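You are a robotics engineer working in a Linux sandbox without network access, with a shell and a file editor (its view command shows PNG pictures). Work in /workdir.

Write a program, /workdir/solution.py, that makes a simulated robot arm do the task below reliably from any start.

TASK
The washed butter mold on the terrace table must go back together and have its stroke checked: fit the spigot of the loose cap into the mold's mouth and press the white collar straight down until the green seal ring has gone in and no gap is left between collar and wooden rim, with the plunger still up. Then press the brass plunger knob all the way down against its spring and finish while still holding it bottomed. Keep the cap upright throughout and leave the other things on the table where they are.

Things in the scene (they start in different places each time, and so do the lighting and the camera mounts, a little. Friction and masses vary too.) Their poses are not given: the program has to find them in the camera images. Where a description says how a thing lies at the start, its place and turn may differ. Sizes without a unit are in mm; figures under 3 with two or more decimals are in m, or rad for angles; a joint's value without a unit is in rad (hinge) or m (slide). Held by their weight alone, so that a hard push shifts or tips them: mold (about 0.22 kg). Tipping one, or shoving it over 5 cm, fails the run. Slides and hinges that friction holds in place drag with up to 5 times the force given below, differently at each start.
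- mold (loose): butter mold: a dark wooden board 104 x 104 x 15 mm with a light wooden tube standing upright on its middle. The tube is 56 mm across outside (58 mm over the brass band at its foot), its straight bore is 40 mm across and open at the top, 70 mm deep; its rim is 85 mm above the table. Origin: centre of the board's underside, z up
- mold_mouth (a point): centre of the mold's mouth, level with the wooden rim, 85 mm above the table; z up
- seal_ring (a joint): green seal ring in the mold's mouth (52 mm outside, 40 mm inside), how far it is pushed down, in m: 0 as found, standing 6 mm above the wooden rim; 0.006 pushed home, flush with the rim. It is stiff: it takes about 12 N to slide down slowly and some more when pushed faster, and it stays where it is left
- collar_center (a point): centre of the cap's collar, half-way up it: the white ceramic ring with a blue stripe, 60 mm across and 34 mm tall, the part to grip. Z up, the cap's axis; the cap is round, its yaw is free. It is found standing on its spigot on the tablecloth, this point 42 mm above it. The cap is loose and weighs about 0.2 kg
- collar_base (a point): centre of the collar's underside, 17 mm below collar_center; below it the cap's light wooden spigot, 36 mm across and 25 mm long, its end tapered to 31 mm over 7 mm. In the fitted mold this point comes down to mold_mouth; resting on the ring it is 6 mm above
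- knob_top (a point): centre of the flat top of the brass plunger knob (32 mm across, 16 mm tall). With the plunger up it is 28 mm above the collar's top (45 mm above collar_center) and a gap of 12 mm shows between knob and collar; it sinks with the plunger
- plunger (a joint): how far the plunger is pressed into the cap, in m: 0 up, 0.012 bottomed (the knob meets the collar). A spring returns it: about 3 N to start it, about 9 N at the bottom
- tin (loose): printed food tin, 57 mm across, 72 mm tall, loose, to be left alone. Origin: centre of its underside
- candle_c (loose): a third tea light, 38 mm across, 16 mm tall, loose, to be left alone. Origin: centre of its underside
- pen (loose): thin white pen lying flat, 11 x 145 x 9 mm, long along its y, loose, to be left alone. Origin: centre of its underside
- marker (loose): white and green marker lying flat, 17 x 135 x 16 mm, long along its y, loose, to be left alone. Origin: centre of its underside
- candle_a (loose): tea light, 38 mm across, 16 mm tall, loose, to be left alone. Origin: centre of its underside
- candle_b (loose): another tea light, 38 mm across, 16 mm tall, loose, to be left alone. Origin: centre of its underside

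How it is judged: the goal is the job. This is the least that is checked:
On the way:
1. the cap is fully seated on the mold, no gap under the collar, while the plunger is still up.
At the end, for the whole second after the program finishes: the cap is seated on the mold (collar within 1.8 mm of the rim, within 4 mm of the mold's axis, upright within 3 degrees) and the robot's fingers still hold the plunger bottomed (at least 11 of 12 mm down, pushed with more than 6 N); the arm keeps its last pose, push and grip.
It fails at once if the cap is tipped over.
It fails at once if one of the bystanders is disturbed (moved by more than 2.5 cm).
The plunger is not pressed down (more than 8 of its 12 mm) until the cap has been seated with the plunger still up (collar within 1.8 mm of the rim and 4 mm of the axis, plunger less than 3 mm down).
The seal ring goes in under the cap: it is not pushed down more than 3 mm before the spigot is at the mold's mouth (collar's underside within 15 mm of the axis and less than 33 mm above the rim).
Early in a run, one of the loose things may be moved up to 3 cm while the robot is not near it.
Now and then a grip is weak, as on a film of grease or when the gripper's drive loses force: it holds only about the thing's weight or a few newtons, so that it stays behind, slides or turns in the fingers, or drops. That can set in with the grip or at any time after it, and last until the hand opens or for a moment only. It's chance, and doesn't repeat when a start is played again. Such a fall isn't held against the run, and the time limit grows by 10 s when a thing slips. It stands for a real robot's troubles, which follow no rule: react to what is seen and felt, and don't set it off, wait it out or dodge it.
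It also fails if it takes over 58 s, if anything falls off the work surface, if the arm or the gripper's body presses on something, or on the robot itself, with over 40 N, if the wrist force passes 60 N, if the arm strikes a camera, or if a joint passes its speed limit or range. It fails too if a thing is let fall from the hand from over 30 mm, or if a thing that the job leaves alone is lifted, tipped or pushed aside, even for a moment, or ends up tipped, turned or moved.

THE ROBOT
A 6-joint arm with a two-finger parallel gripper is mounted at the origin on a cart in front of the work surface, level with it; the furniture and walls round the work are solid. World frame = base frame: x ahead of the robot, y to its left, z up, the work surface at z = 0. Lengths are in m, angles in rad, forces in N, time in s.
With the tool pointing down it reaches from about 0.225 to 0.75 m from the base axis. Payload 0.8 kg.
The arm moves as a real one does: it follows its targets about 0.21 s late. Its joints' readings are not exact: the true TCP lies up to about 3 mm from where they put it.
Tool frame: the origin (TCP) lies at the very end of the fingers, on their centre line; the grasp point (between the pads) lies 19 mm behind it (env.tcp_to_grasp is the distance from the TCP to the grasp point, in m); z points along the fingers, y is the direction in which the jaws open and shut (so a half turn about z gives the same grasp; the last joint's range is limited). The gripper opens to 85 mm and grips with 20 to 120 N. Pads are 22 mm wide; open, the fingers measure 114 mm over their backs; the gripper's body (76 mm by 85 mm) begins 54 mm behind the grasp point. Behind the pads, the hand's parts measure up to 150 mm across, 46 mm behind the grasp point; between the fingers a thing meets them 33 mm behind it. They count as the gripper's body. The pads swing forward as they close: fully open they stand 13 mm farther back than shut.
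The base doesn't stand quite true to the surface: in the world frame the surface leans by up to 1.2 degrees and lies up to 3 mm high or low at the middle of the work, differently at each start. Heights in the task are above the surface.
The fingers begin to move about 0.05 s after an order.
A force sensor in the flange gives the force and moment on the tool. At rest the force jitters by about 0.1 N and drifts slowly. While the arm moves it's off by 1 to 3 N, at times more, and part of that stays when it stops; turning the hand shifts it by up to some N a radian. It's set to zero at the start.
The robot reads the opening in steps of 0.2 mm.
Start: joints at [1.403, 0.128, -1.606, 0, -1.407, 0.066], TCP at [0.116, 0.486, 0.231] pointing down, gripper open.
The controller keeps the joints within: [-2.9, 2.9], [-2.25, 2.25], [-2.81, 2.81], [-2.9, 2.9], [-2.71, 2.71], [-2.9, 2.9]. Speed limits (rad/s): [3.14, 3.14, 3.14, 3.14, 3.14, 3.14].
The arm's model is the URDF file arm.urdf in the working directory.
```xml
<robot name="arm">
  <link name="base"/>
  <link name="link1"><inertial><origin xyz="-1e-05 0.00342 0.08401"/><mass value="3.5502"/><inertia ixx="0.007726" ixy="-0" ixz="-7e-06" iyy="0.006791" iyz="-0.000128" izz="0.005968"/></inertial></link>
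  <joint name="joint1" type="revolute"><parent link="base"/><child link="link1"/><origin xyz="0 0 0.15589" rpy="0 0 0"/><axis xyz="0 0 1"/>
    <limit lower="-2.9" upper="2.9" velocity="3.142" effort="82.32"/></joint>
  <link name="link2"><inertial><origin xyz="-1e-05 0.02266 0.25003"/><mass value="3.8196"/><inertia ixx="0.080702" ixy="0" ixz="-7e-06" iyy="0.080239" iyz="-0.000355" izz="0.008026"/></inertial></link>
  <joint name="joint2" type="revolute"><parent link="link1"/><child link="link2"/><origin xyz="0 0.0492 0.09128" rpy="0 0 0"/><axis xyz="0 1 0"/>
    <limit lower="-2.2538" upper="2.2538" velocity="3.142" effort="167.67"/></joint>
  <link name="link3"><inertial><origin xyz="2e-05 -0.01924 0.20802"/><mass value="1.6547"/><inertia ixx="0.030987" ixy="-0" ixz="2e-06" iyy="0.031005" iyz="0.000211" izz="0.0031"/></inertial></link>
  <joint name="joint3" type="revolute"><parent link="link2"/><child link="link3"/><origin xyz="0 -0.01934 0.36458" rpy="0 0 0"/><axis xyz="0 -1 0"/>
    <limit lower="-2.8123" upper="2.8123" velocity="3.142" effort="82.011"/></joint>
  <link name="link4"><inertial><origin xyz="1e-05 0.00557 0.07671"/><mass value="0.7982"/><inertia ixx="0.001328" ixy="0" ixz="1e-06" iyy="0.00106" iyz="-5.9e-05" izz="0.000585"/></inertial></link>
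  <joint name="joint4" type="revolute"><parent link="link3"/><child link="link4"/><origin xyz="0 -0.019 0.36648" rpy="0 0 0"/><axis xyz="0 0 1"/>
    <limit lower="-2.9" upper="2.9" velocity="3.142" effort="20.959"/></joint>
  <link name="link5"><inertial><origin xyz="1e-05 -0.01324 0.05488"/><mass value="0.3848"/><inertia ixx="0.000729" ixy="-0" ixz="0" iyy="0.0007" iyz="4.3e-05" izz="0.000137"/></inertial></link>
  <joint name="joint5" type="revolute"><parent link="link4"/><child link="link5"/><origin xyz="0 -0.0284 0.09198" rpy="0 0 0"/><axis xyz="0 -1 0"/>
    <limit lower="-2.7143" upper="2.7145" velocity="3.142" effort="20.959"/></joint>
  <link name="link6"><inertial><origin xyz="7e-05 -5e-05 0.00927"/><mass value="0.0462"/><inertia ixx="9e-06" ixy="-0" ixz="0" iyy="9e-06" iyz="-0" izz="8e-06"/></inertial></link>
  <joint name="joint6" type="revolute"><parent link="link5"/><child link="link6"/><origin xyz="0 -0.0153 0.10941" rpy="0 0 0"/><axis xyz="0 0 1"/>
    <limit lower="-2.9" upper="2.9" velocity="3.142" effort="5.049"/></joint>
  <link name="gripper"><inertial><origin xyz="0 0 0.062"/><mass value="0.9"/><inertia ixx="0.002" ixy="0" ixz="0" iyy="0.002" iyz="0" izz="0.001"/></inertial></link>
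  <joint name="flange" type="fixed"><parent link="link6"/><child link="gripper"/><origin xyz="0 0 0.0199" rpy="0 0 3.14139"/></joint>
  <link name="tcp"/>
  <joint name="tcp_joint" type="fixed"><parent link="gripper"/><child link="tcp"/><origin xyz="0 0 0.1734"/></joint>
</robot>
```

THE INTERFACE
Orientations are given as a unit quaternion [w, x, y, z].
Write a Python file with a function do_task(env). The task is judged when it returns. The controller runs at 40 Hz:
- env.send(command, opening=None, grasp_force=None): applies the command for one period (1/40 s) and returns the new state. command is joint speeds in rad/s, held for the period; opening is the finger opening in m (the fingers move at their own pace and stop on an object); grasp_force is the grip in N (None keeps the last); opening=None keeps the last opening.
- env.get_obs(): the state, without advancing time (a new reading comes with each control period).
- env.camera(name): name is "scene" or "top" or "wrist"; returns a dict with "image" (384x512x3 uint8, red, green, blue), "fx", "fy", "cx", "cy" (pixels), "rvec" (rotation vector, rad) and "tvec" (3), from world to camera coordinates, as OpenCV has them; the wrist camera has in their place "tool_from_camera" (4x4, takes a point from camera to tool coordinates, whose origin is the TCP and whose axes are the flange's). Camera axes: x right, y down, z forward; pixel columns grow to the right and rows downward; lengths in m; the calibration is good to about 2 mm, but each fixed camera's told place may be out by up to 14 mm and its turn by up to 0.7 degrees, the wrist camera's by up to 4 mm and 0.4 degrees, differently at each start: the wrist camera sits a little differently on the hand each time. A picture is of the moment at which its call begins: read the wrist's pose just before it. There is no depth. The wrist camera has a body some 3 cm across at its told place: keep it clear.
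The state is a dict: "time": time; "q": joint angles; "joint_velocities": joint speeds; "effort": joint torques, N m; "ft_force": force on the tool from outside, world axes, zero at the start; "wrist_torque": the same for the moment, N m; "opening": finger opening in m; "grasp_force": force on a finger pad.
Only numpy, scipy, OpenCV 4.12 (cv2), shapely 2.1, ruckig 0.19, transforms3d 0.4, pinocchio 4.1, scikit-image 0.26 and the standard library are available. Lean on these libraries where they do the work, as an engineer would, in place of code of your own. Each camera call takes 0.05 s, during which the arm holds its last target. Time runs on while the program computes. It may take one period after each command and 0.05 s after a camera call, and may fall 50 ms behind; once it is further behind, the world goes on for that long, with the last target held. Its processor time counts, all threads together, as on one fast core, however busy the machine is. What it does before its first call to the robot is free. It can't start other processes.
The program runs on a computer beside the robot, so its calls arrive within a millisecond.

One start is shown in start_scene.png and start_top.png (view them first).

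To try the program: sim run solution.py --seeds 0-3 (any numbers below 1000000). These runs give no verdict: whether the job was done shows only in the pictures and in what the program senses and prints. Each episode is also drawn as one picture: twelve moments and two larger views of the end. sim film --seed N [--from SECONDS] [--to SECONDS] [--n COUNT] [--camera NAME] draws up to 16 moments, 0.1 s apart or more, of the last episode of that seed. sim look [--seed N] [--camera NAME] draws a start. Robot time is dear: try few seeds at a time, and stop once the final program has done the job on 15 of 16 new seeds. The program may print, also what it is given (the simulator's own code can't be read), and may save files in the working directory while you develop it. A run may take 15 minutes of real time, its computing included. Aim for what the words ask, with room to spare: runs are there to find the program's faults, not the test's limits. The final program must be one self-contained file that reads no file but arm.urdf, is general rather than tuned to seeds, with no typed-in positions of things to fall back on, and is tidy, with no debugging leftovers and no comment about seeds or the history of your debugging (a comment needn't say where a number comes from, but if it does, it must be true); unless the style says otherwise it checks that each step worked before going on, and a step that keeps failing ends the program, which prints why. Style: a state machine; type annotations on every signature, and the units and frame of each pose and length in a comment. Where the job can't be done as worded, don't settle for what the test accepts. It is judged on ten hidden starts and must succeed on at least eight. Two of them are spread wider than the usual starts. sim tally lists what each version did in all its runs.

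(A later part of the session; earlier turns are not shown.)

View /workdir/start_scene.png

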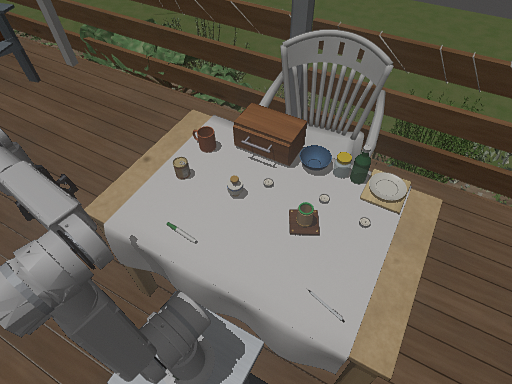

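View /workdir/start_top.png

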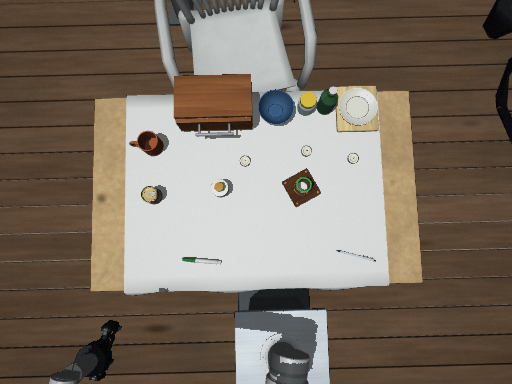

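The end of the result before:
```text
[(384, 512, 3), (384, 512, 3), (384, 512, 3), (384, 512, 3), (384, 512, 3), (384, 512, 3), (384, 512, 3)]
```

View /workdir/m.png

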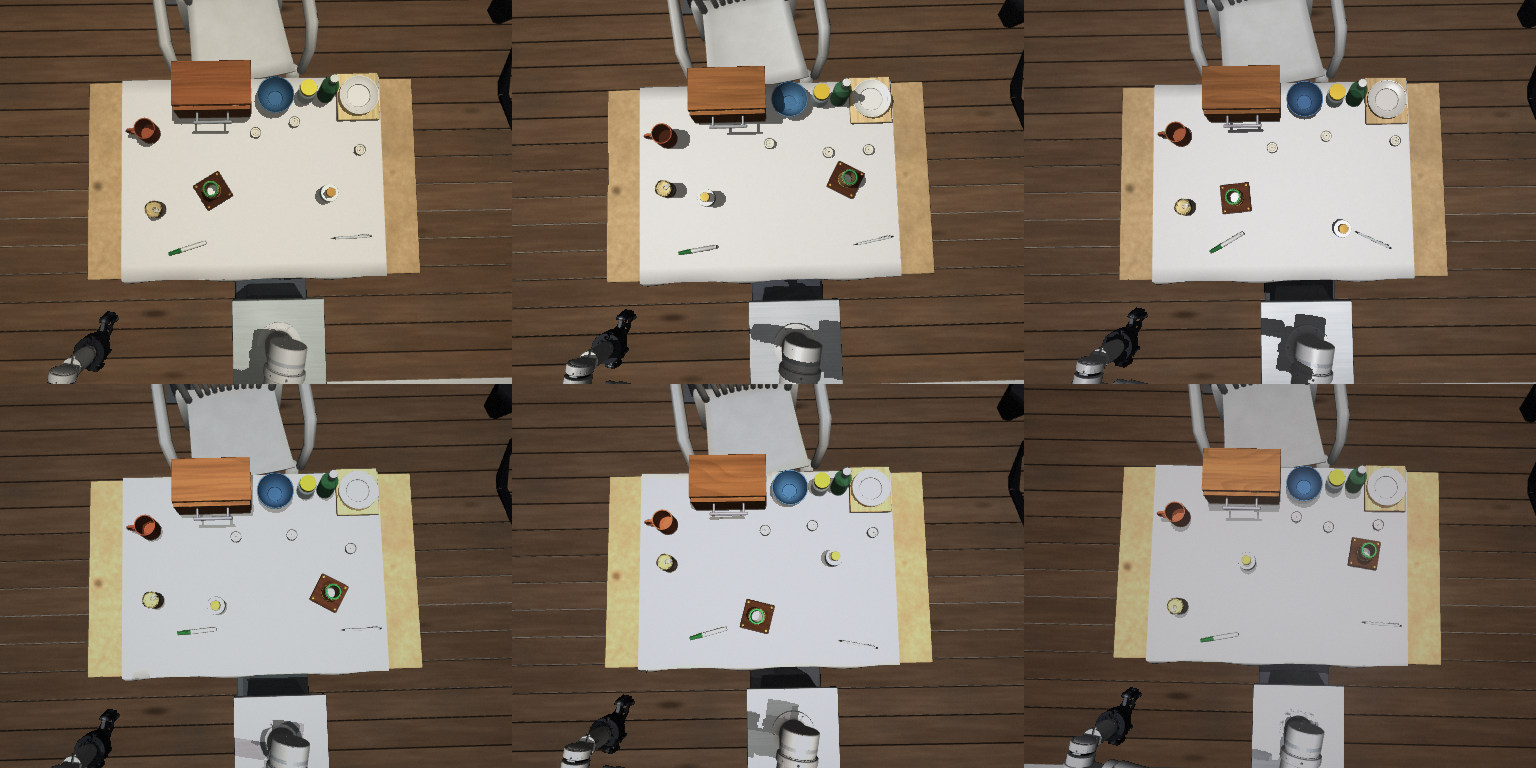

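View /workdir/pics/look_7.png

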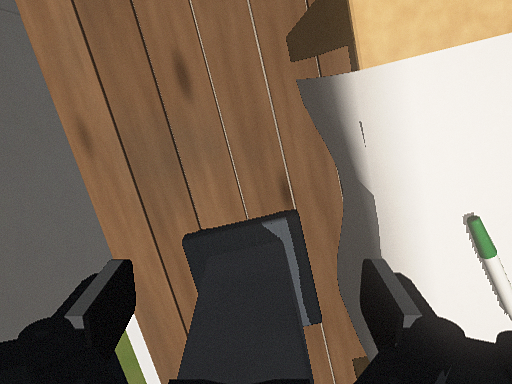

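```bash
cd /workdir; mkdir -p dev data; cat > dev/p0.py <<'E'
import numpy as np, pickle, pinocchio as pin
def do_task(env):
    np.set_printoptions(precision=4,suppress=True)
    o=env.get_obs(); print(o, env.tcp_to_grasp, [a for a in dir(env) if a[0]!='_'])
    d={}
    for n in ['top','scene','wrist']:
        c=env.camera(n); d[n]=c; print(n,{k:v for k,v in c.items() if k!='image'})
    pickle.dump(d,open('data/p0.pkl','wb'))
    m=pin.buildModelFromUrdf('arm.urdf'); da=m.createData(); pin.framesForwardKinematics(m,da,np.array(o['q']))
    print(da.oMf[m.getFrameId('tcp')])
    # step response of one joint and of the fingers
    for i in range(50):
        o=env.send([0.2 if i<20 else 0,0,0,0,0,0],opening=0.0)
        print(round(o['time'],3),o['q'][0],o['opening'],np.array(o['ft_force']),o['grasp_force'])
E
sim run dev/p0.py --seeds 1
```

```text
seed 1: ran (2.7 s)
  peaks (forces smoothed over 0.04 s; joint_speed as a share of its limit): {'wrist_N': 0.45, 'joint_speed': 0.06}
  printed:
    {'time': 0.0, 'q': array([ 1.4027,  0.1286, -1.6064,  0.0001, -1.407 ,  0.0659]), 'joint_velocities': array([-0.0003,  0.    , -0.0003, -0.0001, -0.0012,  0.0011]), 'effort': array([ -0.2672, -15.5793,  13.9112,  -0.5503,   0.0141,   0.0049]), 'ft_force': array([0., 0., 0.]), 'wrist_torque': array([0.0066, 0.0044, 0.0025]), 'grasp_force': 0.0, 'opening': 0.08544} 0.0187 ['IKError', 'camera', 'get_obs', 'send', 'tcp_to_grasp']
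    top {'fx': 394.19481046372414, 'fy': 394.19481046372414, 'cx': 257.47124791757625, 'cy': 192.43882362637638, 'rvec': array([ 2.1763, -2.2179,  0.0568]), 'tvec': array([0.0901, 0.5101, 1.3594])}
    scene {'fx': 349.0187991061328, 'fy': 349.0187991061328, 'cx': 256.44938656000824, 'cy': 193.3828780274137, 'rvec': array([ 2.1742, -1.2896,  0.43  ]), 'tvec': array([-0.1943,  0.4659,  0.9439])}
    wrist {'fx': 383.8848474181204, 'fy': 383.8848474181204, 'cx': 259.5828325743253, 'cy': 188.74499404606647, 'tool_from_camera': array([[ 0.0006, -0.9581, -0.2865,  0.0729],
           [ 1.    ,  0.0008, -0.0008,  0.0028],
           [ 0.001 , -0.2865,  0.9581, -0.1439],
           [ 0.    ,  0.    ,  0.    ,  1.    ]])}
      R =
        0.231679     0.972792 -0.000214356
        0.972792    -0.231679 -0.000418235
    -0.000456517 -0.000111628           -1
      p = 0.115797   0.4864 0.231056
    
    0.175 1.4027056826094368 0.08544 [ 0.0233 -0.089  -0.1835] 0.0
    0.2 1.402716466032992 0.08544 [-0.112  -0.0993 -0.1908] 0.0
    0.225 1.4027217159737055 0.08304 [ 0.0827 -0.2121 -0.316 ] 0.0
    0.25 1.4030216356968106 0.07992 [ 0.4801  0.0138 -0.5359] 0.0
    0.275 1.4038756089078257 0.07656 [ 0.9836  0.3344 -0.3845] 0.0
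    0.3 1.405419869878217 0.0732 [0.6347 0.5893 0.209 ] 0.0
    0.325 1.4076034969017175 0.06984 [1.1135 0.6394 0.6169] 0.0
    0.35 1.4103956781242486 0.06624000000000001 [0.8973 0.5305 0.4392] 0.0
    0.375 1.4136566991594952 0.06264 [-0.1237  0.0038 -1.0027] 0.0
    0.4 1.4173789942711397 0.05904 [1.0227 0.2069 0.9282] 0.0
    0.425 1.4214193370104102 0.05544 [0.565  0.9054 0.7969] 0.0
    0.45 1.4257569936758618 0.0516 [0.2528 0.6691 0.5418] 0.0
    0.475 1.4302776353378 0.047760000000000004 [1.1482 1.2453 0.5668] 0.0
    0.5 1.434939391749333 0.04392 [0.5549 1.3685 0.7957] 0.0
    0.525 1.439723888151994 0.04008 [0.4219 1.4792 0.6406] 0.0
    0.55 1.4445803678288078 0.03624 [1.1398 1.4223 0.6707] 0.0
    0.575 1.4494976147618852 0.03216 [1.7832 1.3345 1.1775] 0.0
    0.6 1.4544332770398871 0.02832 [ 1.0202  0.7764 -0.3866] 0.0
    0.625 1.4593866143149719 0.02424 [ 0.9648  1.2858 -0.0656] 0.0
    0.65 1.4643762858507279 0.02016 [ 1.0536  1.1874 -0.9499] 0.0
    0.675 1.4693643734590038 0.01632 [ 0.3309  0.907  -0.8727] 0.0
    0.7 1.4743416449615436 0.012240000000000001 [ 0.8218  0.2722 -1.6052] 0.0
    0.725 1.4791968642512827 0.0084 [ 0.0752  0.4792 -2.2356] 0.0
    0.75 1.4836829438255401 0.00456 [ 0.4417  1.6089 -1.9788] 0.0
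    0.775 1.487613477191858 0.0012000000000000001 [ 0.5268  1.5334 -1.6044] 0.0
    0.8 1.4909324002661457 0.00024 [0.1674 0.4607 0.0074] 0.0
    0.825 1.4936370297521746 0.0 [ 0.3666  1.2675 -0.4119] 0.0
    0.85 1.4957703646460438 0.0 [0.3994 0.5109 0.2641] 0.0
    0.875 1.497437587271557 0.0 [ 0.2254  0.9394 -0.0009] 0.0
    0.9 1.4986825109008848 0.0 [0.7098 1.3362 0.2113] 0.0
    0.925 1.499667460993198 0.0 [ 0.3306  1.6194 -0.0474] 0.0
    0.95 1.500324438121839 0.0 [0.6331 1.5747 0.112 ] 0.0
    0.975 1.5008352326552192 0.0 [ 0.8028  1.3057 -0.0143] 0.0
    1.0 1.5011877925925068 0.0 [0.6027 1.2794 0.823 ] 0.0
    1.025 1.5014281589656946 0.0 [0.3594 1.1794 0.2448] 0.0
    1.05 1.5016188470199507 0.0 [0.6425 0.875  0.5223] 0.0
    1.075 1.501710405291177 0.0 [0.7125 1.2579 0.4734] 0.0
    1.1 1.5018188992363724 0.0 [0.5831 0.8747 0.3899] 0.0
    1.125 1.501849909096335 0.0 [1.0061 1.0627 0.215 ] 0.0
    1.15 1.501897361080907 0.0 [0.8306 1.066  0.2541] 0.0
    1.175 1.5019600965230302 0.0 [0.7243 1.3042 0.261 ] 0.0
    1.2 1.5019926731186728 0.0 [0.7536 1.1269 0.3064] 0.0
    1.225 1.5020149388174373 0.0 [0.767  0.9178 0.4249] 0.0
    1.25 1.5020809317009893 0.0 [1.0065 0.8631 0.6089] 0.0
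    1.275 1.5021099239248372 0.0 [0.9181 1.0838 0.586 ] 0.0
    1.3 1.5021502298472176 0.0 [0.8576 0.886  0.6725] 0.0
    1.325 1.5021906734598902 0.0 [0.7228 1.4325 0.632 ] 0.0
    1.35 1.5022447176951086 0.0 [0.9413 0.8    0.5721] 0.0
    1.375 1.5022909286535506 0.0 [0.8162 1.1828 0.7319] 0.0
    1.4 1.5023105777030894 0.0 [0.8613 0.9009 0.8215] 0.0
seed 1 drawn, picture: /workdir/pics/film_1_1.png
1 run
```

```bash
cd /workdir; for s in $(seq 10 49); do sim look --seed $s --camera top >/dev/null; done; ls pics | wc -l; python -c "
import cv2,numpy as np
I=[cv2.imread(f'pics/look_{i}.png')[60:300,100:420] for i in range(8,48)]
for k in range(2):
  cv2.imwrite(f'm{k}.png',np.vstack([np.hstack(I[k*20+r*5:k*20+r*5+5]) for r in range(4)]))
I=[cv2.imread(f'pics/look_{i}.png') for i in range(1,7)]
"
```

View /workdir/m0.png

View /workdir/m1.png

```text
48
```

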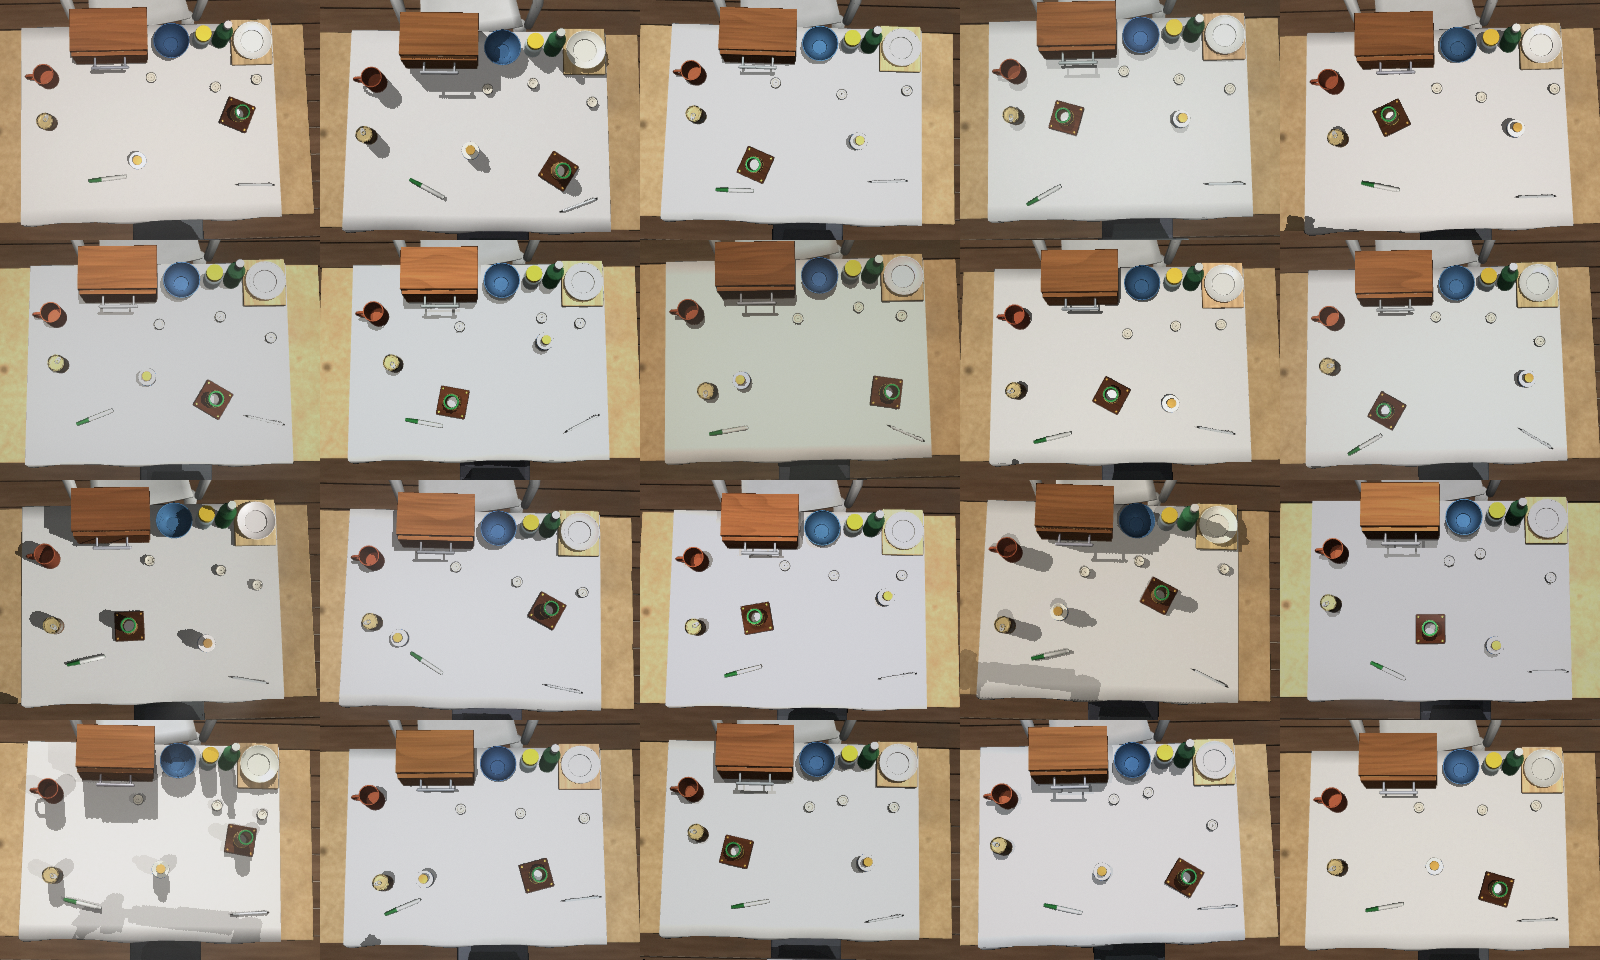

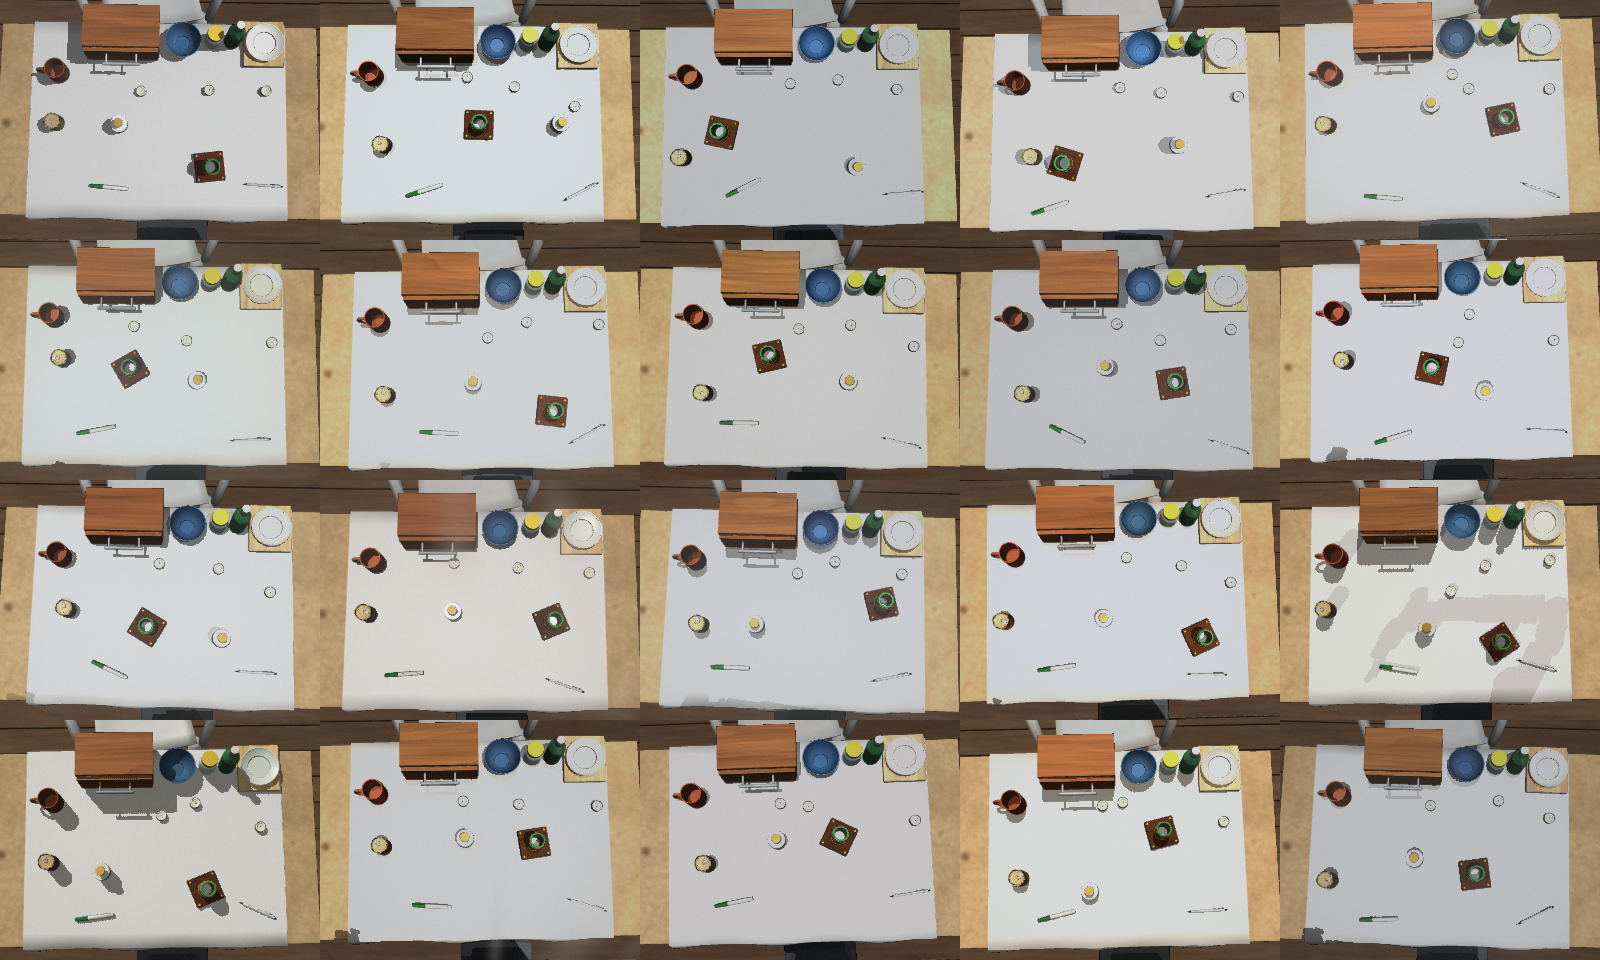

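```bash
cd /workdir; cat > dev/coarse.py <<'E'
import numpy as np, cv2, pickle
CELL=0.003
XS=np.arange(0.15,0.80,CELL); YS=np.arange(-0.55,0.55,CELL)
def plan(shot,z):
    X,Y=np.meshgrid(XS,YS,indexing='ij')
    R=cv2.Rodrigues(np.array(shot['rvec'],float))[0]
    P=np.stack([X,Y,np.full_like(X,z)],-1)@R.T+shot['tvec']
    u=(P[...,0]/P[...,2]*shot['fx']+shot['cx']).astype('f4'); v=(P[...,1]/P[...,2]*shot['fy']+shot['cy']).astype('f4')
    im=cv2.remap(shot['image'],u,v,cv2.INTER_LINEAR).astype('f4')
    w=np.median(im[(np.hypot(X-0.45,Y)<0.25)],0)
    return im/w
def sect(f,r0,r1,n):
    k=int(r1/CELL)+1; a,b=np.mgrid[-k:k+1,-k:k+1]*CELL
    m=(np.hypot(a,b)>=r0)&(np.hypot(a,b)<=r1); s=((np.arctan2(a,b)/(2*np.pi)%1)*n).astype(int)
    return np.array([cv2.filter2D(f,-1,(m&(s==i)).astype('f4')/(m&(s==i)).sum()) for i in range(n)])
def scores(shot):
    im=plan(shot,0.088); r,g,b=im.transpose(2,0,1)
    Y=np.minimum(r,g)-b; G=g-np.maximum(r,b)
    cap=sect(Y,0,0.013,4).min(0)-np.maximum(sect(Y,0.021,0.028,6).max(0),0)
    G=np.maximum(g-(r+b)/2,0)*(g>r)
    mold=np.sort(sect(G,0.019,0.027,8),0)[1]-sect(G,0.032,0.040,1)[0]-sect(G,0,0.012,1)[0]
    return cap,mold
def peaks(s,n=2):
    s=s.copy(); out=[]
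    for _ in range(n):
        i,j=np.unravel_index(s.argmax(),s.shape); out.append((XS[i],YS[j],s[i,j])); s[max(i-12,0):i+13,max(j-12,0):j+13]=-9
    return np.array(out)
if __name__=='__main__':
    np.set_printoptions(precision=3,suppress=True)
    sh=pickle.load(open('data/p0.pkl','rb'))['top']
    for i in list(range(1,7))+list(range(8,48)):
        sh['image']=cv2.imread(f'pics/look_{i}.png')[...,::-1].copy()
        c,m=scores(sh); print(i,peaks(c).ravel(),peaks(m).ravel())
E
python dev/coarse.py
```

```text
1 [ 0.507 -0.16   0.309  0.759 -0.211  0.085] [ 0.525  0.236  0.22   0.504 -0.157  0.011]
2 [ 0.498  0.296  0.404  0.75  -0.31   0.077] [ 0.555 -0.184  0.203  0.408 -0.097  0.   ]
3 [ 0.387 -0.118  0.358  0.747 -0.322  0.065] [ 0.498  0.242  0.229  0.252 -0.286  0.   ]
4 [ 0.417  0.221  0.482  0.798 -0.094  0.34 ] [ 0.456 -0.166  0.268  0.36   0.179  0.   ]
5 [ 0.573 -0.136  0.45   0.732 -0.307  0.096] [ 0.378  0.128  0.246  0.378 -0.439  0.   ]
6 [0.567 0.197 0.4   0.714 0.419 0.072] [ 0.591 -0.208  0.237  0.243 -0.271  0.001]
8 [ 0.42   0.149  0.376  0.744 -0.19   0.068] [ 0.573 -0.199  0.167  0.579  0.5    0.   ]
9 [ 0.798 -0.118  0.495  0.453  0.107  0.331] [ 0.378 -0.196  0.22   0.45   0.107  0.011]
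10 [ 0.48  -0.124  0.401  0.717 -0.313  0.095] [0.408 0.23  0.236 0.486 0.488 0.   ]
11 [ 0.555 -0.133  0.366  0.681 -0.124  0.059] [ 0.57   0.26   0.175  0.798 -0.286  0.002]
12 [ 0.522 -0.181  0.364  0.624 -0.064  0.063] [ 0.573  0.242  0.257  0.525 -0.175  0.001]
13 [ 0.498  0.119  0.4    0.741 -0.229  0.076] [ 0.42  -0.109  0.243  0.552  0.29   0.   ]
14 [ 0.615 -0.148  0.447  0.738 -0.223  0.092] [ 0.414  0.17   0.242  0.489 -0.034  0.   ]
15 [ 0.489  0.269  0.367  0.723 -0.124  0.065] [ 0.441 -0.226  0.193  0.708  0.158  0.   ]
16 [ 0.405 -0.094  0.386  0.699  0.404  0.072] [ 0.438  0.104  0.201  0.411 -0.094  0.001]
17 [ 0.486 -0.217  0.383  0.735 -0.307  0.095] [ 0.387  0.26   0.153  0.798 -0.265  0.   ]
18 [ 0.405 -0.079  0.238  0.738 -0.202  0.085] [0.468 0.179 0.218 0.312 0.284 0.   ]
19 [ 0.798 -0.103  0.37   0.432  0.347  0.343] [ 0.519 -0.16   0.166  0.6   -0.298  0.   ]
20 [ 0.558 -0.217  0.474  0.798 -0.115  0.444] [ 0.498  0.224  0.27   0.249 -0.205  0.   ]
21 [ 0.519  0.278  0.271  0.723 -0.304  0.073] [ 0.573 -0.064  0.184  0.519  0.275  0.004]
22 [ 0.396 -0.109  0.435  0.747 -0.334  0.085] [ 0.459  0.107  0.276  0.345 -0.436  0.004]
23 [ 0.456  0.074  0.277  0.63  -0.265  0.047] [ 0.555 -0.211  0.145  0.453  0.074  0.012]
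24 [0.426 0.26  0.384 0.699 0.419 0.075] [ 0.432 -0.121  0.179  0.363  0.215  0.   ]
25 [ 0.474 -0.148  0.387  0.738 -0.202  0.073] [0.522 0.293 0.19  0.726 0.239 0.001]
26 [ 0.45   0.134  0.392  0.744 -0.295  0.077] [ 0.426 -0.151  0.22   0.78   0.404  0.   ]
27 [ 0.798 -0.112  0.48   0.465  0.092  0.366] [ 0.384 -0.121  0.189  0.798 -0.1    0.005]
28 [ 0.546  0.212  0.278  0.738 -0.223  0.07 ] [ 0.393 -0.097  0.147  0.609 -0.316  0.   ]
29 [ 0.54  -0.199  0.405  0.732 -0.208  0.098] [0.543 0.074 0.16  0.528 0.425 0.   ]
30 [ 0.393 -0.115  0.455  0.702  0.434  0.068] [0.522 0.347 0.265 0.441 0.545 0.013]
31 [ 0.798 -0.118  0.554  0.468 -0.121  0.402] [0.414 0.266 0.274 0.183 0.014 0.001]
32 [ 0.609  0.101  0.366  0.759 -0.214  0.08 ] [ 0.555 -0.148  0.185  0.738 -0.226  0.001]
33 [ 0.483 -0.049  0.253  0.708  0.419  0.076] [0.531 0.176 0.149 0.519 0.314 0.   ]
34 [ 0.48   0.098  0.383  0.798 -0.121  0.232] [ 0.381 -0.172  0.227  0.483  0.095  0.001]
35 [ 0.798 -0.118  0.438  0.48  -0.088  0.374] [0.576 0.179 0.229 0.798 0.437 0.   ]
36 [ 0.534  0.125  0.407  0.798 -0.118  0.124] [ 0.477 -0.109  0.237  0.225  0.221  0.   ]
37 [ 0.444 -0.073  0.471  0.714  0.407  0.078] [ 0.531  0.101  0.217  0.513 -0.328  0.   ]
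38 [ 0.423 -0.13   0.336  0.717 -0.349  0.071] [0.468 0.122 0.189 0.216 0.05  0.001]
39 [ 0.798 -0.109  0.447  0.519  0.167  0.258] [ 0.483 -0.175  0.138  0.489 -0.544  0.   ]
40 [ 0.477  0.224  0.369  0.798 -0.109  0.365] [ 0.546 -0.211  0.204  0.48   0.23   0.001]
41 [ 0.492  0.128  0.458  0.747 -0.313  0.094] [ 0.423 -0.205  0.251  0.384  0.143  0.   ]
42 [ 0.462  0.119  0.246  0.738 -0.331  0.087] [ 0.408 -0.13   0.169  0.576  0.353  0.   ]
43 [ 0.453  0.272  0.336  0.798 -0.097  0.172] [ 0.387 -0.082  0.224  0.453  0.269  0.023]
44 [ 0.561  0.122  0.461  0.753 -0.331  0.093] [ 0.546 -0.115  0.241  0.765 -0.316  0.003]
45 [ 0.555  0.152  0.433  0.756 -0.229  0.082] [ 0.57  -0.061  0.247  0.774  0.467  0.   ]
46 [ 0.384  0.176  0.376  0.798 -0.103  0.314] [ 0.585 -0.073  0.188  0.447 -0.007  0.   ]
47 [ 0.495  0.158  0.327  0.798 -0.13   0.181] [ 0.438 -0.046  0.18   0.519  0.341  0.   ]
```

```bash
cd /workdir; cat > dev/p1.py <<'E'
import numpy as np, pickle, pinocchio as pin, cv2, time
exec(open('dev/coarse.py').read().split("if __name__")[0])
m=pin.buildModelFromUrdf('arm.urdf'); da=m.createData(); F=m.getFrameId('tcp')
def fk(q):
    pin.framesForwardKinematics(m,da,q); return da.oMf[F].homogeneous.copy()
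def Rd(y): c,s=np.cos(y),np.sin(y); return np.array([[c,s,0],[s,-c,0],[0,0,-1]])
def ik(q,p):
    q=q.copy()
    for _ in range(2):
        T=fk(q); e=np.r_[p[:3]-T[:3,3],pin.log3(Rd(p[3])@T[:3,:3].T)]
        q+=np.linalg.solve(pin.computeFrameJacobian(m,da,q,F,pin.LOCAL_WORLD_ALIGNED),e)
    return q
def do_task(env):
    o=env.get_obs(); q=o['q'].copy(); T=fk(q); p=np.r_[T[:3,3],np.arctan2(T[1,0],T[0,0])]
    top=env.camera('top'); c,mo=scores(top); X,Y=np.meshgrid(XS,YS,indexing='ij'); c[np.hypot(X,Y)>0.75]=0
    c=peaks(c)[0]; mo=peaks(mo)[0]; print(c,mo)
    rec=[]
    def move(g):
        nonlocal q,p
        g=np.array(g); n=int(40*max(0.6,np.linalg.norm((g-p)[:3])/0.25,abs(g[3]-p[3])/1.3)); p0=p.copy()
        for i in range(1,n+1):
            s=i/n; p=p0+(g-p0)*(10*s**3-15*s**4+6*s**5); q2=ik(q,p); env.send((q2-q)*40); q=q2
        for i in range(16): o=env.send(np.zeros(6))
        print(round(o['time'],2),np.round((fk(o['q'])-fk(q))[:3,3]*1e3,2),o['ft_force'].round(1))
    def shot(k):
        o=env.get_obs(); s=env.camera('wrist'); s['T']=fk(o['q']); s['k']=k; rec.append(s)
    for k,t in (('mold',mo),('cap',c)):
        a=np.arctan2(t[1],t[0]); sg=1 if k=='mold' else -1
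        for z,y in ((0.19,1.57),(0.13,1.57),(0.13,0),(0.13,-1.57)):
            move([t[0],t[1],z,a+sg*y]); shot(k)
    pickle.dump((top,rec,c,mo),open(f'data/p1_{int(c[0]*1e3)}_{int(mo[0]*1e3)}.pkl','wb'))
E
sim run dev/p1.py --seeds 25; sim run dev/p1.py --seeds 17;  sim run dev/p1.py --seeds 44; python -c "
import pickle,glob,cv2,numpy as np
for i,f in enumerate(sorted(glob.glob('data/p1_*'))):
  r=pickle.load(open(f,'rb'))[1]; I=[s['image'][...,::-1] for s in r]
  cv2.imwrite(f'm{i}.png',np.vstack([np.hstack(I[:4]),np.hstack(I[4:])]))"
```

View /workdir/m0.png

View /workdir/m1.png

View /workdir/m2.png

```text
seed 25: ran (15.62 s)
  peaks (forces smoothed over 0.04 s; joint_speed as a share of its limit): {'wrist_N': 0.96, 'joint_speed': 0.71}
  printed:
    [0.462      0.047      0.28355151] [ 0.576      -0.238       0.17154418]
    3.88 [0.25 0.12 0.59] [-1.6  0.7  0.4]
    4.92 [ 0.55 -0.29  1.23] [-0.7  0.6  0.8]
    6.58 [ 0.39 -0.22  0.53] [-0.6  0.9  0.7]
    8.22 [ 0.28 -0.2   0.32] [1.1 1.5 1.4]
    9.93 [ 0.7 -0.9  0.1] [1.  0.4 0.4]
    10.97 [0.65 0.01 1.16] [0.7 1.5 1.1]
    12.62 [0.49 0.06 0.5 ] [-0.1  0.8  0.9]
    14.28 [0.41 0.05 0.34] [-0.5  0.6  0.3]
seed 25 drawn, picture: /workdir/pics/film_2_25.png
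1 run
seed 17: ran (16.05 s)
  peaks (forces smoothed over 0.04 s; joint_speed as a share of its limit): {'wrist_N': 0.73, 'joint_speed': 0.71}
  printed:
    [0.489      0.275      0.37105402] [ 0.438      -0.22        0.18548946]
    3.55 [0.11 0.21 0.15] [ 1.3 -0.1  1. ]
    4.6 [ 0.21 -0.16  0.78] [ 0.7 -0.   1.3]
    6.25 [ 0.03 -0.09  0.12] [ 4.  -3.   1.1]
    7.9 [-0.07 -0.04 -0.04] [ 0.2 -6.6  1.2]
    10.35 [ 0.07 -0.72  0.08] [ 2.9 -5.1  0.8]
    11.4 [0.22 0.1  0.81] [ 3.2 -5.8  0.2]
    13.05 [ 0.08 -0.02  0.11] [ 3.1 -0.7  0.5]
    14.7 [-0.01 -0.08 -0.07] [-1.7 -1.4  0.3]
seed 17 drawn, picture: /workdir/pics/film_3_17.png
1 run
seed 44: ran (14.77 s)
  peaks (forces smoothed over 0.04 s; joint_speed as a share of its limit): {'wrist_N': 1.09, 'joint_speed': 0.71}
  printed:
    [0.495      0.125      0.27593681] [ 0.447      -0.127       0.19296153]
    3.23 [-0.07  0.37  0.32] [-0.6  0.2 -0.4]
    4.28 [ 0.33 -0.14  0.98] [-0.1 -0.3  0.2]
    5.92 [ 0.1 -0.1  0.3] [ 1.  -5.5  0.3]
    7.58 [ 0.   -0.08  0.14] [-4.3 -6.8  0.8]
    9.07 [-0.13 -1.26  0.  ] [-2.3 -6.9  0.2]
    10.12 [0.3  0.04 0.99] [-2.3 -7.4  0.4]
    11.78 [0.11 0.04 0.32] [ 1.9 -3.7  0.2]
    13.43 [-0.   -0.    0.13] [-1.9  0.3  0.5]
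seed 44 drawn, picture: /workdir/pics/film_4_44.png
1 run
```

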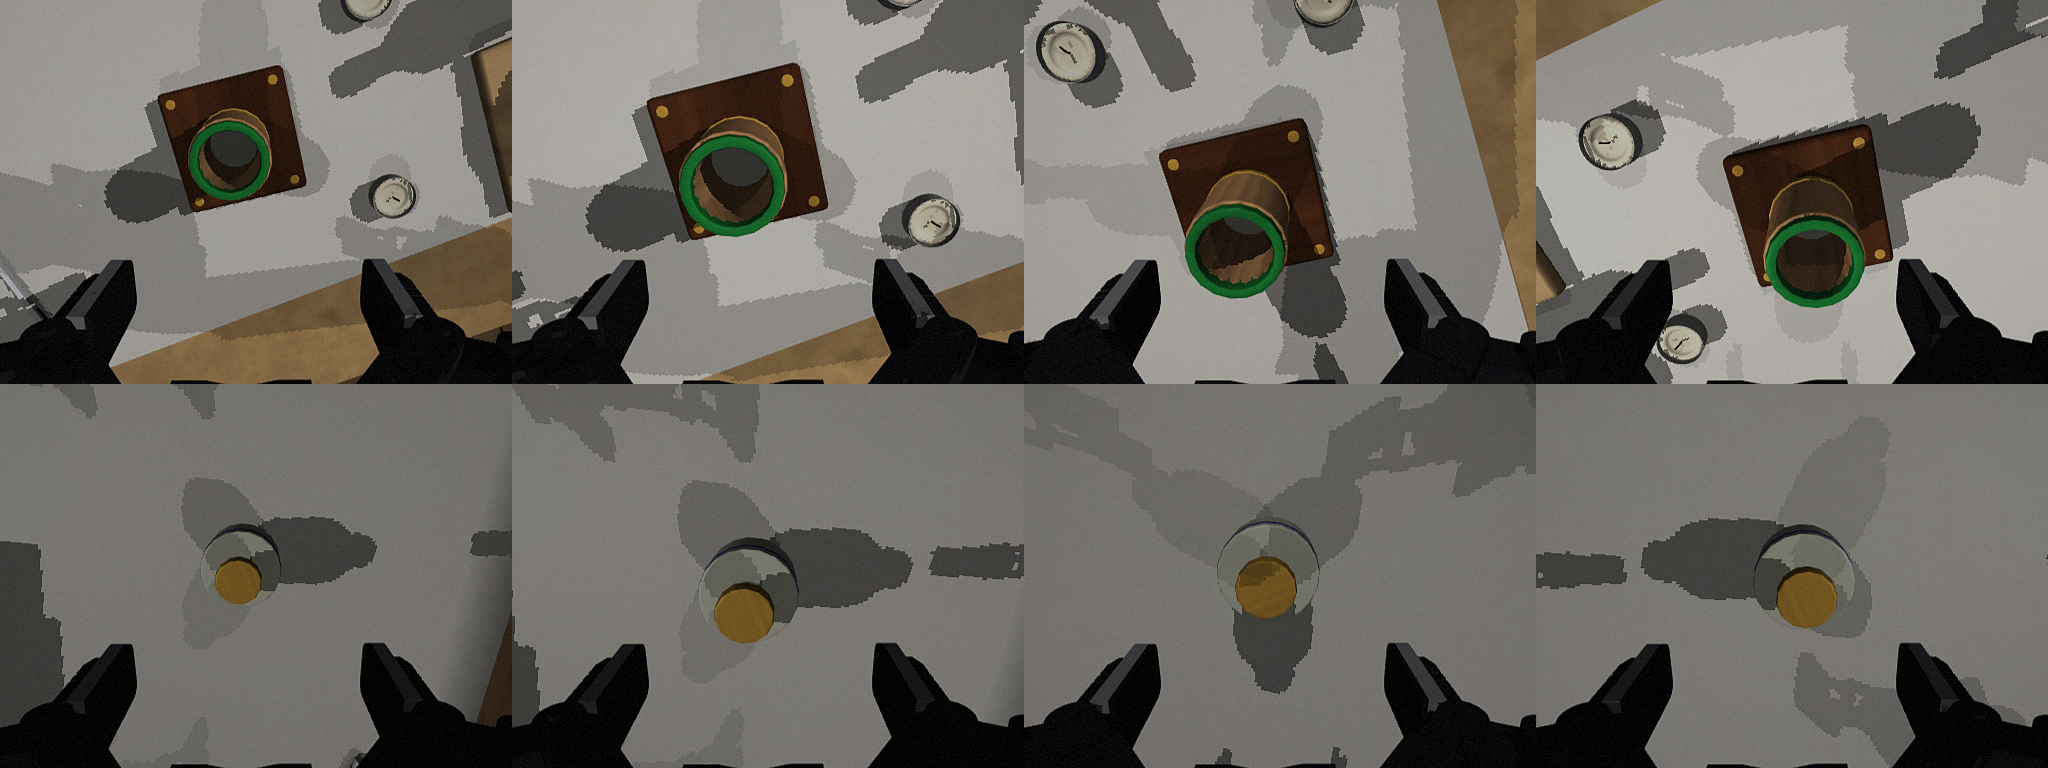

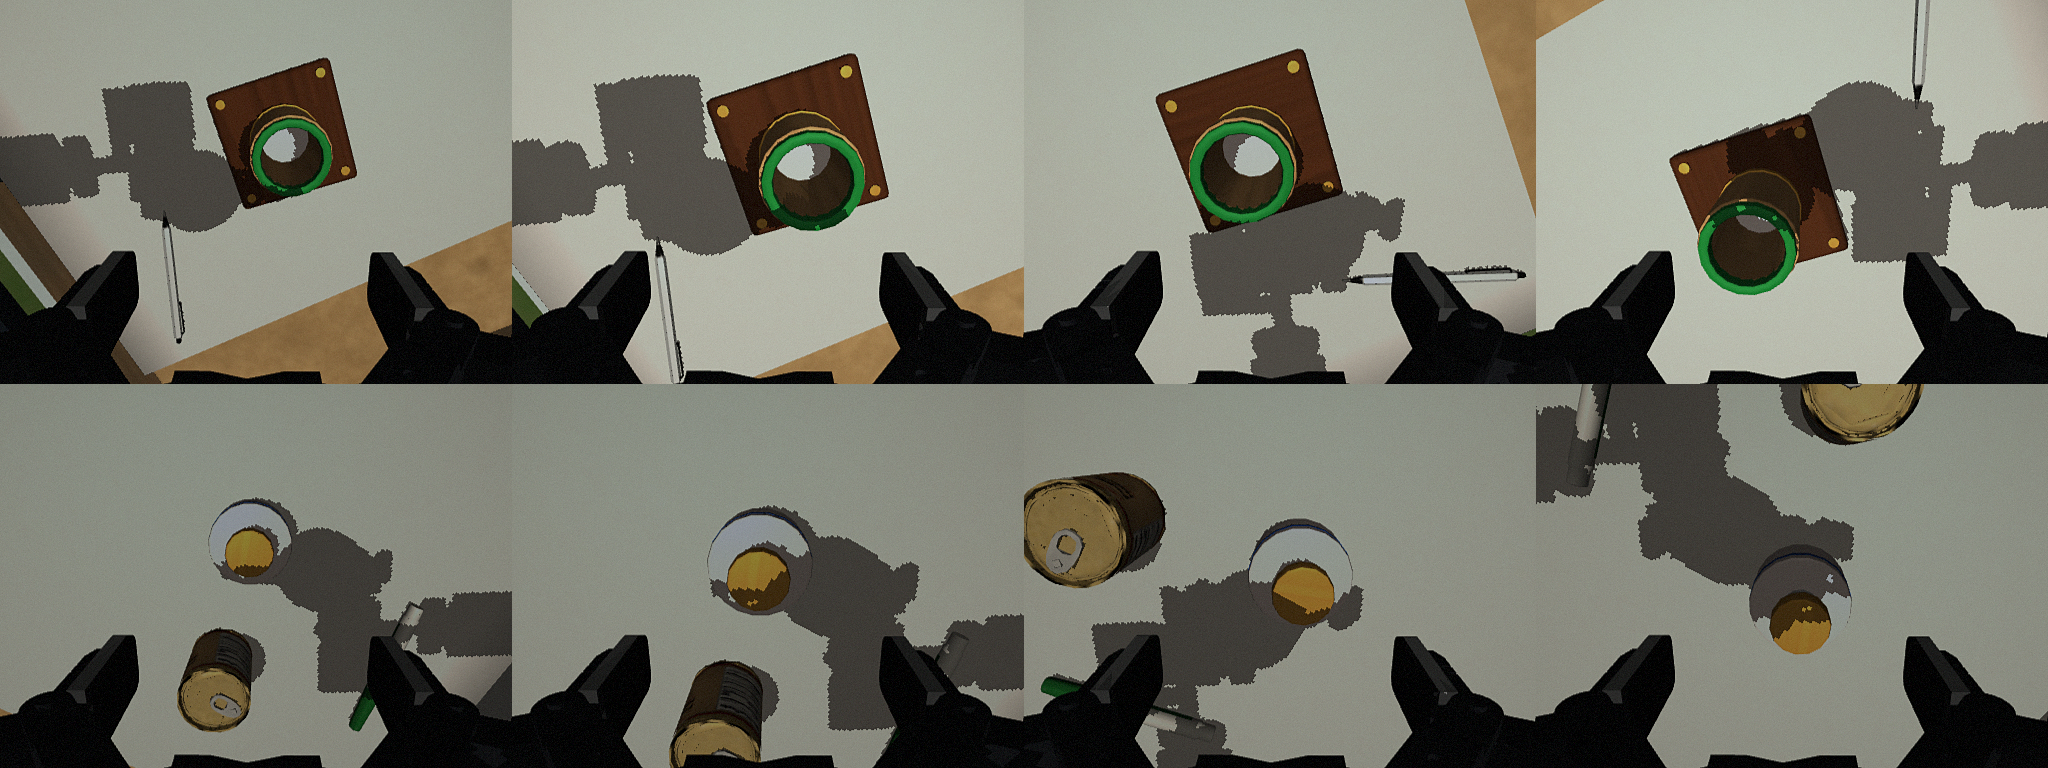

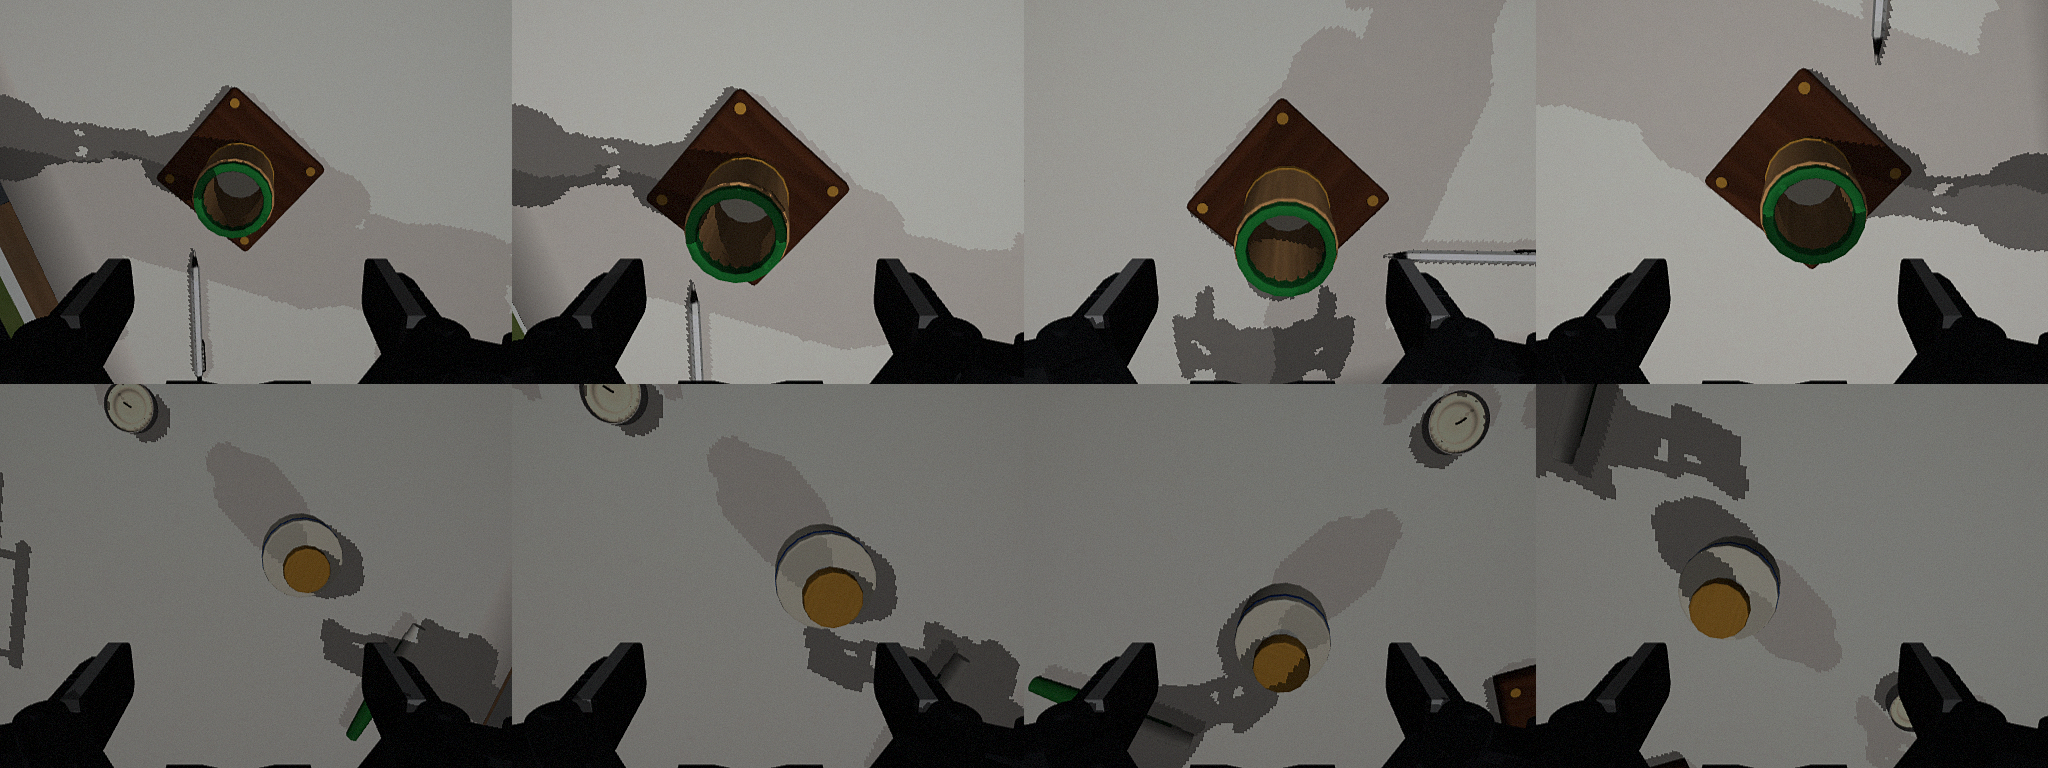

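```bash
cd /workdir; cat > dev/z.py <<'E'
import pickle,glob,cv2,numpy as np
rows=[]
for f in sorted(glob.glob('data/p1_*')):
  r=pickle.load(open(f,'rb'))[1]; row=[];row2=[]
  for s in [r[1],r[3],r[5],r[7]]:
    im=cv2.GaussianBlur(s['image'].astype('f4'),(0,0),0.8); R,G,B=im.transpose(2,0,1); S=R+G+B+12
    F=(G-np.maximum(R,B))/S if s['k']=='mold' else (np.minimum(R,G*1.3)-B)/S
    n,l,st,c=cv2.connectedComponentsWithStats((F>0.15).astype('u1')); 
    d=np.hypot(*(c-[256,200]).T)+1e4*(st[:,4]<500); d[0]=1e9; u,v=c[d.argmin()].astype(int)
    sl=np.s_[v-64:v+64,u-64:u+64]
    row.append(cv2.resize(cv2.convertScaleAbs(s['image'][sl][...,::-1],alpha=1.5),None,fx=2,fy=2,interpolation=0))
    row.append(cv2.resize(cv2.applyColorMap(np.clip(F[sl]*500,0,255).astype('u1'),cv2.COLORMAP_JET),None,fx=2,fy=2,interpolation=0))
  rows.append(np.hstack(row))
cv2.imwrite('m.png',np.vstack(rows))
E
python dev/z.py
```

View /workdir/m.png

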